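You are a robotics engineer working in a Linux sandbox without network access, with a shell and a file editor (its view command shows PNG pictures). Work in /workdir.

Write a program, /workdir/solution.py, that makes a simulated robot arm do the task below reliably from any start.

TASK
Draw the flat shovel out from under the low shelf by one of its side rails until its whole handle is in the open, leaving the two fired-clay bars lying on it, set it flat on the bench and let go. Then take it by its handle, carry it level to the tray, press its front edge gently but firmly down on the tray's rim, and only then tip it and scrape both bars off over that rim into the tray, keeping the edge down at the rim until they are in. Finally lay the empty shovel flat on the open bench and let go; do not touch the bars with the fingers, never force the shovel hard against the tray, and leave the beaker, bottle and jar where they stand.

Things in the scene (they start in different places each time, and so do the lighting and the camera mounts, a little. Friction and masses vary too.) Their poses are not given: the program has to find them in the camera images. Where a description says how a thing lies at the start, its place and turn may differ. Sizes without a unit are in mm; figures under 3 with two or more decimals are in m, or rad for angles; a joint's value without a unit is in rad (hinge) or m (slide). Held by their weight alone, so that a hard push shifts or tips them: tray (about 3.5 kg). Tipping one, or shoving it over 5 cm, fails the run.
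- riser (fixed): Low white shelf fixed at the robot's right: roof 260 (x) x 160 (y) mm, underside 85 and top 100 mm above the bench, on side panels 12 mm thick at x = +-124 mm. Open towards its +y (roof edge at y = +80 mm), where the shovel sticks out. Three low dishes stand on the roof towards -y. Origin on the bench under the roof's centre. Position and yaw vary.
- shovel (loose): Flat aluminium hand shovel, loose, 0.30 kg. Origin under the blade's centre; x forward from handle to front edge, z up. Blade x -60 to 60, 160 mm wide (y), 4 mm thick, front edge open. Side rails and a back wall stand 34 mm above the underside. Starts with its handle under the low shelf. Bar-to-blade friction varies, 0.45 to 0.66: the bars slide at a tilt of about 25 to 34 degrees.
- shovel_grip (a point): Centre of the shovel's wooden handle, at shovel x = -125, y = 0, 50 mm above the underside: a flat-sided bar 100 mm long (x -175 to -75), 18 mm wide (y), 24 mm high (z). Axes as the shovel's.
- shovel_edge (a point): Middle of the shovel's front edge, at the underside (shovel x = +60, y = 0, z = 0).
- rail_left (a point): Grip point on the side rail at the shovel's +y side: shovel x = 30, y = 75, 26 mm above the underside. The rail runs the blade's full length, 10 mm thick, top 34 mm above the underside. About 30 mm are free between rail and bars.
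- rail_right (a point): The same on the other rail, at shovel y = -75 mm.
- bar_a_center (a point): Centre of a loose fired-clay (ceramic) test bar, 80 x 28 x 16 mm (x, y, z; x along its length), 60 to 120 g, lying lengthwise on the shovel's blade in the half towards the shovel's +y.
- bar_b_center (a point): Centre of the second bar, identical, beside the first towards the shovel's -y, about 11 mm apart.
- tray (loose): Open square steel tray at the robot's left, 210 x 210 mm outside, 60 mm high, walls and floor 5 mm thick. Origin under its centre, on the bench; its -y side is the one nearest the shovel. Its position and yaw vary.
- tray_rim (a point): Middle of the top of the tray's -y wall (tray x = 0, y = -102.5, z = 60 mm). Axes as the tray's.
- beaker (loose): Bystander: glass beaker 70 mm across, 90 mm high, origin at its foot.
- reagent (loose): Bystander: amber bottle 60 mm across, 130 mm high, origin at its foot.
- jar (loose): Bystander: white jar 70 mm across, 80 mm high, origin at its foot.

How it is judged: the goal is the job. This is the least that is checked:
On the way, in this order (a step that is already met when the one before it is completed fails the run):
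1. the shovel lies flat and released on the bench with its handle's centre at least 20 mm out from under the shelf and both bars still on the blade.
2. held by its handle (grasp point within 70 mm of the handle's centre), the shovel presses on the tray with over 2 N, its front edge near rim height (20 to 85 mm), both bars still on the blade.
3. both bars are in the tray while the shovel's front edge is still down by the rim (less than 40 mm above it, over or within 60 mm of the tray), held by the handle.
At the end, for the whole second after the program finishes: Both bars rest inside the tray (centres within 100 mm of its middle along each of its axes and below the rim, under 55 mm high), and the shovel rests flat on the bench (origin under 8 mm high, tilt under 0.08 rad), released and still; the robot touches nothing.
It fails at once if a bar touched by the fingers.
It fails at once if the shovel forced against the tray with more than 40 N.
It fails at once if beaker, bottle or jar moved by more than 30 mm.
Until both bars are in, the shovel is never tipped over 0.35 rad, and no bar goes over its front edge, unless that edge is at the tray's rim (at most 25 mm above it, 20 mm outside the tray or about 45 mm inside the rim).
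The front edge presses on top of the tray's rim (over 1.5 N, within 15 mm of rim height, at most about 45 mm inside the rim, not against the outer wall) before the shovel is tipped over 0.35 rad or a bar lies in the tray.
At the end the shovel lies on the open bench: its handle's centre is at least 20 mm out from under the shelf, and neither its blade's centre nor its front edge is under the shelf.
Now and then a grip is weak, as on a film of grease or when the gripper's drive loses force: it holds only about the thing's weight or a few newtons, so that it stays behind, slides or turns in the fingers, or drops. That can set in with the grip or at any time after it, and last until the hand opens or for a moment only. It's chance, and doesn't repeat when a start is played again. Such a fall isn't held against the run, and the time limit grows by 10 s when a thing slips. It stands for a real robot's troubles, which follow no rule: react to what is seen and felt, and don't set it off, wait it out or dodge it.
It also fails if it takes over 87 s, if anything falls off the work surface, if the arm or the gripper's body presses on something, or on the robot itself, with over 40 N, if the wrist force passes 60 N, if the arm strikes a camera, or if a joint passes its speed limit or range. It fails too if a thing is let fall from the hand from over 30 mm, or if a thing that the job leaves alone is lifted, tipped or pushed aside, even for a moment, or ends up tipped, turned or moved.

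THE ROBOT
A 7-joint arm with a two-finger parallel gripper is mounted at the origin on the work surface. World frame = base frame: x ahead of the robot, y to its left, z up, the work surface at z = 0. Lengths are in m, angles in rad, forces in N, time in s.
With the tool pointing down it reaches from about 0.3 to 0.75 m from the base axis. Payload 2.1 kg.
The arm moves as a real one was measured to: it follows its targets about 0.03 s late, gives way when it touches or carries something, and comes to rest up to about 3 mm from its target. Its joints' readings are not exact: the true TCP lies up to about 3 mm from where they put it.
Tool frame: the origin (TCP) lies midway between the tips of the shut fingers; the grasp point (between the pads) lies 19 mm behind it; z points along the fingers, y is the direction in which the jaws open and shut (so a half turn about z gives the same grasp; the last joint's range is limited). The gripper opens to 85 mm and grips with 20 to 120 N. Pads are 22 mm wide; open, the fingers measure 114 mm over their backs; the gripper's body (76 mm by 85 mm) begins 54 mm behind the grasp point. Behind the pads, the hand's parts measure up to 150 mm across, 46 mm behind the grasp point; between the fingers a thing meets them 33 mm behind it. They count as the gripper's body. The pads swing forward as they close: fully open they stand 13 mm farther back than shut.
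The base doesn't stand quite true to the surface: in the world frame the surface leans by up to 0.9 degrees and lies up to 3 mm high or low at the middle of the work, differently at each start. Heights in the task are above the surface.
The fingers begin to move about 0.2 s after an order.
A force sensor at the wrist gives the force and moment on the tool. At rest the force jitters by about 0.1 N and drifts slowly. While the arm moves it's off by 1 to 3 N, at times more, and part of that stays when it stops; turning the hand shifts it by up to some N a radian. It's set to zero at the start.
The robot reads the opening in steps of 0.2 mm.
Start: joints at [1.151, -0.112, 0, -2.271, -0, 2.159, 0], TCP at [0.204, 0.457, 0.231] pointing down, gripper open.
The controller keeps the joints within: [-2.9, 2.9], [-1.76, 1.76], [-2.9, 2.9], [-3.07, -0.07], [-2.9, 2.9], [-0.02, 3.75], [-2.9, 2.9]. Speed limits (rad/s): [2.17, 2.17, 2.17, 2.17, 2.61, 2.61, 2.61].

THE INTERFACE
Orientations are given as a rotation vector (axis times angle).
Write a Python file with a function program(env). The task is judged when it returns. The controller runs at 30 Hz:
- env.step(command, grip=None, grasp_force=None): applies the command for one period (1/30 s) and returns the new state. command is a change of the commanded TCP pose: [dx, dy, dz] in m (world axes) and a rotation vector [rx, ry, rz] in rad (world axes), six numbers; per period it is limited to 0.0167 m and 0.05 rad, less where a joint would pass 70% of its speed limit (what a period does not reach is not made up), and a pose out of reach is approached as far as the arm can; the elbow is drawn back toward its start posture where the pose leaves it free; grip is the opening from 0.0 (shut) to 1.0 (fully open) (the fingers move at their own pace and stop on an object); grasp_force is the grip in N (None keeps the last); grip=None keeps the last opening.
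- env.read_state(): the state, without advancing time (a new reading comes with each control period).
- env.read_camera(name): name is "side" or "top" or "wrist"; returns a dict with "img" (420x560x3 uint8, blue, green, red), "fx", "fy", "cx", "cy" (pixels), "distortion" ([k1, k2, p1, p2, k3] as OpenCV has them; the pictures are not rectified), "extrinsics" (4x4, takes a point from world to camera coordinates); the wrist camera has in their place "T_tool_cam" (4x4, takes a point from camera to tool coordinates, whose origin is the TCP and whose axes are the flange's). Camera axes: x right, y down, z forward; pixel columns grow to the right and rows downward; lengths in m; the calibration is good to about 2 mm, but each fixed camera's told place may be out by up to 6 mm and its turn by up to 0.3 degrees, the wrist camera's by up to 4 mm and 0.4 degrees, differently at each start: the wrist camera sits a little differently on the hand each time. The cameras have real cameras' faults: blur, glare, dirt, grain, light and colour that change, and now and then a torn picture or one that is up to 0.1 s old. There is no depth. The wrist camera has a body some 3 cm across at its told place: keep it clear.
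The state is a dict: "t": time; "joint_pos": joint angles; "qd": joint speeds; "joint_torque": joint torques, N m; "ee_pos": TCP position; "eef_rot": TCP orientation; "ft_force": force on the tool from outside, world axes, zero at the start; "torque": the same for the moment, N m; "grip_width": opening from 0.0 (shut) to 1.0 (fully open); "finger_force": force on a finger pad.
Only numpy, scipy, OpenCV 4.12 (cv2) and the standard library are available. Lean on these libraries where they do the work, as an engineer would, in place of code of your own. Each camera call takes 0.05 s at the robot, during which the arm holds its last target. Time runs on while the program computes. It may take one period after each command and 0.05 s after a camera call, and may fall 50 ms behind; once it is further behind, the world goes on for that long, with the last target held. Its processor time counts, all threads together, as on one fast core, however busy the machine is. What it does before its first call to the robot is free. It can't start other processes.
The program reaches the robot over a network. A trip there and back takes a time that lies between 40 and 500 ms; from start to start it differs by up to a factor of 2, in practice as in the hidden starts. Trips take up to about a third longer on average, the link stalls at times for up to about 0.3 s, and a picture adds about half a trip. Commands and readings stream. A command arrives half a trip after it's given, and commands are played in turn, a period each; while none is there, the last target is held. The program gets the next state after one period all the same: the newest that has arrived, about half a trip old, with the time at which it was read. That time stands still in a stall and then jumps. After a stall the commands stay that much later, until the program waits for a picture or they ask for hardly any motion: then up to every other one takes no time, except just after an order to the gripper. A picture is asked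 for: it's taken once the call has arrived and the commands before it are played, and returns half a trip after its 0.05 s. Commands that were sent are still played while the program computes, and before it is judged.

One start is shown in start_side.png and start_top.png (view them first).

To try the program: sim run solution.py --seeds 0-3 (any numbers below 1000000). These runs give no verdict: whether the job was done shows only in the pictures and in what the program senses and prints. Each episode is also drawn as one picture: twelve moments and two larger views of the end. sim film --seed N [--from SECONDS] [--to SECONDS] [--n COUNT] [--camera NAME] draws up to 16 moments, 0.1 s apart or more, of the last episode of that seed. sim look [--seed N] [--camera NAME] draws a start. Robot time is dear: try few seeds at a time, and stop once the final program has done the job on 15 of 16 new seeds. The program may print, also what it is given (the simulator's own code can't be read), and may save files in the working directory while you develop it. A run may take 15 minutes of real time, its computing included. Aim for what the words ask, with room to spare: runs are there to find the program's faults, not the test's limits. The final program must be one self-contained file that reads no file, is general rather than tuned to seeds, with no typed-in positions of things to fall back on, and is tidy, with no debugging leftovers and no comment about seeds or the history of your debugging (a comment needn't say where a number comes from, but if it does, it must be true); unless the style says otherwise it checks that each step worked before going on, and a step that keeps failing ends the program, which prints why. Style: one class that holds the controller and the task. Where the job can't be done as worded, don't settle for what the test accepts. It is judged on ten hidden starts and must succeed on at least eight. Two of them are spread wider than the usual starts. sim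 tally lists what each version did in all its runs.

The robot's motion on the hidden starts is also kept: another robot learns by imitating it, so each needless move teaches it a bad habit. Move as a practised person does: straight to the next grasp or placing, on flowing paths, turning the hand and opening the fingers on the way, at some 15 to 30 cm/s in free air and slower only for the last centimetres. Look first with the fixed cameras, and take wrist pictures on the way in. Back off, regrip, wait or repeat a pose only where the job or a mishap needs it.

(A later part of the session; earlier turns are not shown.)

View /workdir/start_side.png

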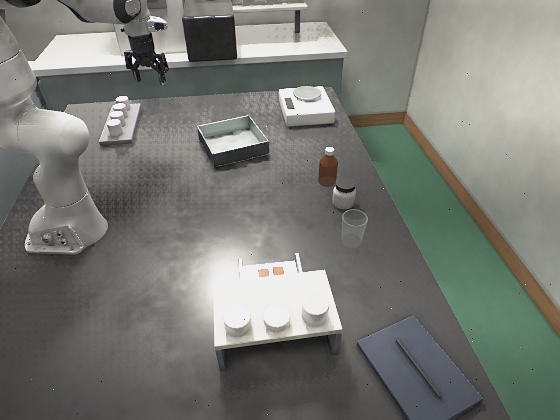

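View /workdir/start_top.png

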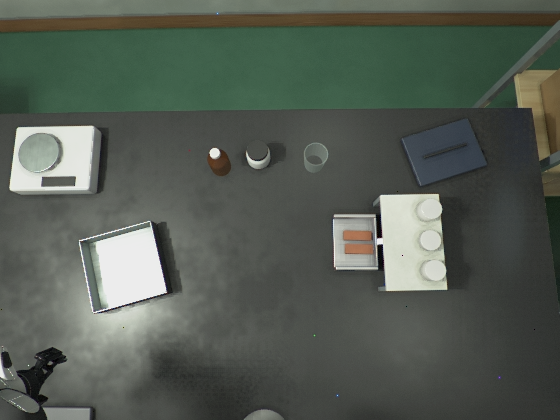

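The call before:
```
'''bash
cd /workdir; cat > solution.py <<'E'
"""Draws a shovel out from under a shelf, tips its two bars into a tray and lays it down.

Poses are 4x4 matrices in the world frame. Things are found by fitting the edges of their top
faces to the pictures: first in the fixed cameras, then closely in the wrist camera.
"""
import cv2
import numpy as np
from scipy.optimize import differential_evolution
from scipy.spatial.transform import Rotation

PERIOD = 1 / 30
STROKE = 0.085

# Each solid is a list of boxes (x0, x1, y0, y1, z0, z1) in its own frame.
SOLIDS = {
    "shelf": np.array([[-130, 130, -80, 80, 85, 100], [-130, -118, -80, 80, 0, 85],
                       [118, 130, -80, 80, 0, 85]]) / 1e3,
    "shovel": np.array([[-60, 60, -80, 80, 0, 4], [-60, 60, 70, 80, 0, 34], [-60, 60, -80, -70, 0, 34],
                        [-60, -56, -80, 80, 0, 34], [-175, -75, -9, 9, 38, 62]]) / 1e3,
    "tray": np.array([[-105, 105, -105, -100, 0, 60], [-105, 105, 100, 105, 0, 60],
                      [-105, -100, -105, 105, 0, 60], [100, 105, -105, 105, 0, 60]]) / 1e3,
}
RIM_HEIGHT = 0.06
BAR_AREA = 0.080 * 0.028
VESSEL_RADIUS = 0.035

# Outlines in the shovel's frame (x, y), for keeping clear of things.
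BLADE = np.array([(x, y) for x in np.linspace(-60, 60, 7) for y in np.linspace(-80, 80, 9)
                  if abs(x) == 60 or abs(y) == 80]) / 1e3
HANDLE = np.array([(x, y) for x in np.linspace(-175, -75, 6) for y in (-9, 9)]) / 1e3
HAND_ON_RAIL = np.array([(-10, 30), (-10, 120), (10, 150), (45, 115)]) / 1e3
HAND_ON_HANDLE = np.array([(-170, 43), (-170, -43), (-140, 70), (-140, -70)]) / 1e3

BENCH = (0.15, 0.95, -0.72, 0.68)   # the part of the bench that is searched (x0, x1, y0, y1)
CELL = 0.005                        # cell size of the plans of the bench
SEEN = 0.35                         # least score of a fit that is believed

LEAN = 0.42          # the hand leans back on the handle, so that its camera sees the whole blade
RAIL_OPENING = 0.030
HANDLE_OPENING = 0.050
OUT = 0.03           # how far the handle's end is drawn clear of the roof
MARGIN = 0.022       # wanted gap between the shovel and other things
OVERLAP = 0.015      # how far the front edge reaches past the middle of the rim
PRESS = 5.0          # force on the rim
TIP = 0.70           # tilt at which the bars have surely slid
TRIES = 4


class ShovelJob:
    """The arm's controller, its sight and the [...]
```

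View /workdir/pics/z.png

```text
0 2.88 0.01 0.90 0.91 0.58 0.62 0.66 0.86 0.66 0.86 [ 518 -431   13] [529 276  -9] [ 480 -291  102] [-29. 137.   0.] bars 1.87 0.00
1 0.91 0.68 0.93 0.86 0.58 0.68 0.73 0.86 0.73 0.86 [ 549 -295  -12] [532 276  -3] [ 592 -147   79] [ -1. 125.  20.] bars 2.01 0.00
2 0.58 0.00 0.92 0.84 0.51 0.62 0.71 0.75 0.71 0.75 [ 480 -381  -10] [670 255 -11] [ 510 -233   76] [ 33. 131.   0.] bars 1.99 0.07
3 0.85 0.00 0.92 0.90 0.58 0.65 0.71 0.90 0.70 0.90 [ 515 -317    3] [536 350  -7] [ 496 -172   90] [ -0. 140.   0.] bars 1.96 0.00
4 0.76 0.00 0.92 0.70 0.63 0.58 0.67 0.78 0.67 0.78 [ 506 -389   -5] [491 254 -16] [ 506 -243   81] [ 23. 143.   0.] bars 2.00 0.00
5 0.79 0.01 0.91 0.92 0.57 0.17 0.74 0.84 0.74 0.84 [ 586 -371  -11] [566 215   3] [ 616 -228   77] [ 32. 136.   0.] bars 2.11 0.00
6 0.63 0.00 0.91 0.93 0.44 0.54 0.74 0.68 0.74 0.83 [ 503 -431   -2] [536 132  -2] [ 522 -283   86] [  9. 140.   0.] bars 2.11 0.00
7 0.77 0.00 0.90 0.88 0.57 0.66 0.70 0.83 0.70 0.83 [ 515 -461   -7] [495 216  17] [ 526 -310   86] [  9. 135.   0.] bars 2.05 0.00
8 0.77 0.00 0.94 0.80 0.67 0.67 0.74 0.85 0.74 0.85 [ 497 -286    8] [364 366   5] [ 486 -139   97] [-17. 139.   0.] bars 1.91 0.00
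9 0.64 0.00 0.87 0.84 0.15 0.66 0.64 0.80 0.64 0.80 [ 483 -473    8] [500 337   8] [ 468 -322  101] [-27. 132.   0.] bars 1.86 0.00
10 0.66 0.39 0.30 0.65 0.64 0.54 0.14 0.80 0.14 0.80 [ 575 -333  -12] [407 170   2] [ 598 -171   76] [ 16. 110. -20.] bars 0.18 0.00
11 0.89 0.00 0.91 0.90 0.63 0.62 0.65 0.86 0.66 0.86 [ 509 -479   -9] [425 307  14] [ 531 -340   84] [ 16. 144.   0.] bars 1.97 0.00
12 0.77 0.00 0.86 0.82 0.62 0.55 0.68 0.84 0.68 0.82 [ 452 -413   -8] [599 341 -11] [ 467 -270   79] [ 28. 142.   0.] bars 1.78 0.02
13 0.67 0.00 0.91 0.82 0.46 0.55 0.68 0.80 0.68 0.80 [ 543 -444   -6] [543 219   0] [ 545 -291   80] [ 23. 133.   0.] bars 1.94 0.00
14 0.63 0.00 0.86 0.89 0.60 0.58 0.70 0.87 0.70 0.87 [ 499 -416  -11] [450 226  15] [ 529 -276   77] [ 32. 141.   0.] bars 1.90 0.00
15 0.65 0.00 0.94 0.91 0.62 0.60 0.72 0.84 0.72 0.84 [ 537 -316   11] [538 324  -7] [ 514 -169  102] [-30. 137.   0.] bars 1.98 0.00
16 0.62 0.00 0.87 0.85 0.58 0.57 0.70 0.84 0.70 0.84 [ 510 -486   -3] [583 227  -8] [ 521 -345   89] [  2. 145.   0.] bars 1.81 0.02
17 0.71 0.00 0.89 0.87 0.62 0.57 0.72 0.89 0.72 0.89 [ 571 -389   -3] [547 271 -11] [ 569 -244   88] [  5. 140.   0.] bars 2.02 0.00
18 0.65 0.33 0.91 0.90 0.50 0.57 0.59 0.72 0.60 0.72 [ 543 -268  -10] [462 319   5] [ 587 -126   80] [ -3. 130.  21.] bars 2.00 0.00
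19 1.55 0.34 0.94 0.75 0.67 0.59 0.68 0.84 0.68 0.84 [ 512 -250  -11] [481 163  15] [ 535 -101   79] [ 42. 110.  26.] bars 1.76 0.00
2 [ 588.  -151.2    4.6] 79.4 q 0.62 bars 0.98 | 2 [ 588.  -151.2    4.6] 79.4 q 0.62 bars 0.98 | off 0.07
3 [ 590.2 -151.2    4.9] 79.5 q 0.66 bars 0.67 | 3 [ 590.2 -151.2    4.9] 79.5 q 0.66 bars 0.67 | off 0.10
4 [ 589.7 -151.     4. ] 79.4 q 0.67 bars 0.62 | 4 [ 589.7 -151.     4. ] 79.4 q 0.67 bars 0.62 | off 0.10
5 [611.9 -22.4   7.1] 79.9 q 0.45 bars 1.25 | 5 [611.9 -22.4   7.1] 79.9 q 0.45 bars 1.25 | off 0.09
8 [614.1 -19.9   4.8] 80.1 q 0.41 bars 1.37 | 8 [614.1 -19.9   4.8] 80.1 q 0.41 bars 1.37 | off 0.11
9 [524.7 128.4  73.9] 87.5 q 0.53 bars 1.94 | 9 [524.7 128.4  73.9] 87.5 q 0.53 bars 1.94 | off 0.16
2 [ 496.2 -169.6   -2.3] 90.2 q 0.73 bars 1.80 | 2 [ 496.2 -169.6   -2.3] 90.2 q 0.73 bars 1.80 | off 0.24
3 [ 499.3 -169.7   -2.6] 89.4 q 0.78 bars 0.88 | 3 [ 499.3 -169.7   -2.6] 89.4 q 0.78 bars 0.88 | off 0.17
4 [ 488.9 -166.9    5.7] 90.6 q 0.71 bars 0.88 | 4 [ 488.9 -166.9    5.7] 90.6 q 0.71 bars 0.88 | off 0.17
5 [498.6 -44.   -1.8] 85.0 q 0.88 bars 2.02 | 5 [498.6 -44.   -1.8] 85.0 q 0.88 bars 2.02 | off 0.14
8 [500.6 -42.7  -1.6] 85.5 q 0.81 bars 2.07 | 8 [500.6 -42.7  -1.6] 85.5 q 0.81 bars 2.07 | off 0.13
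9 [517.5 197.1  77. ] 83.4 q 0.73 bars 2.08 | 9 [517.5 197.1  77. ] 83.4 q 0.73 bars 2.08 | off 0.17
```

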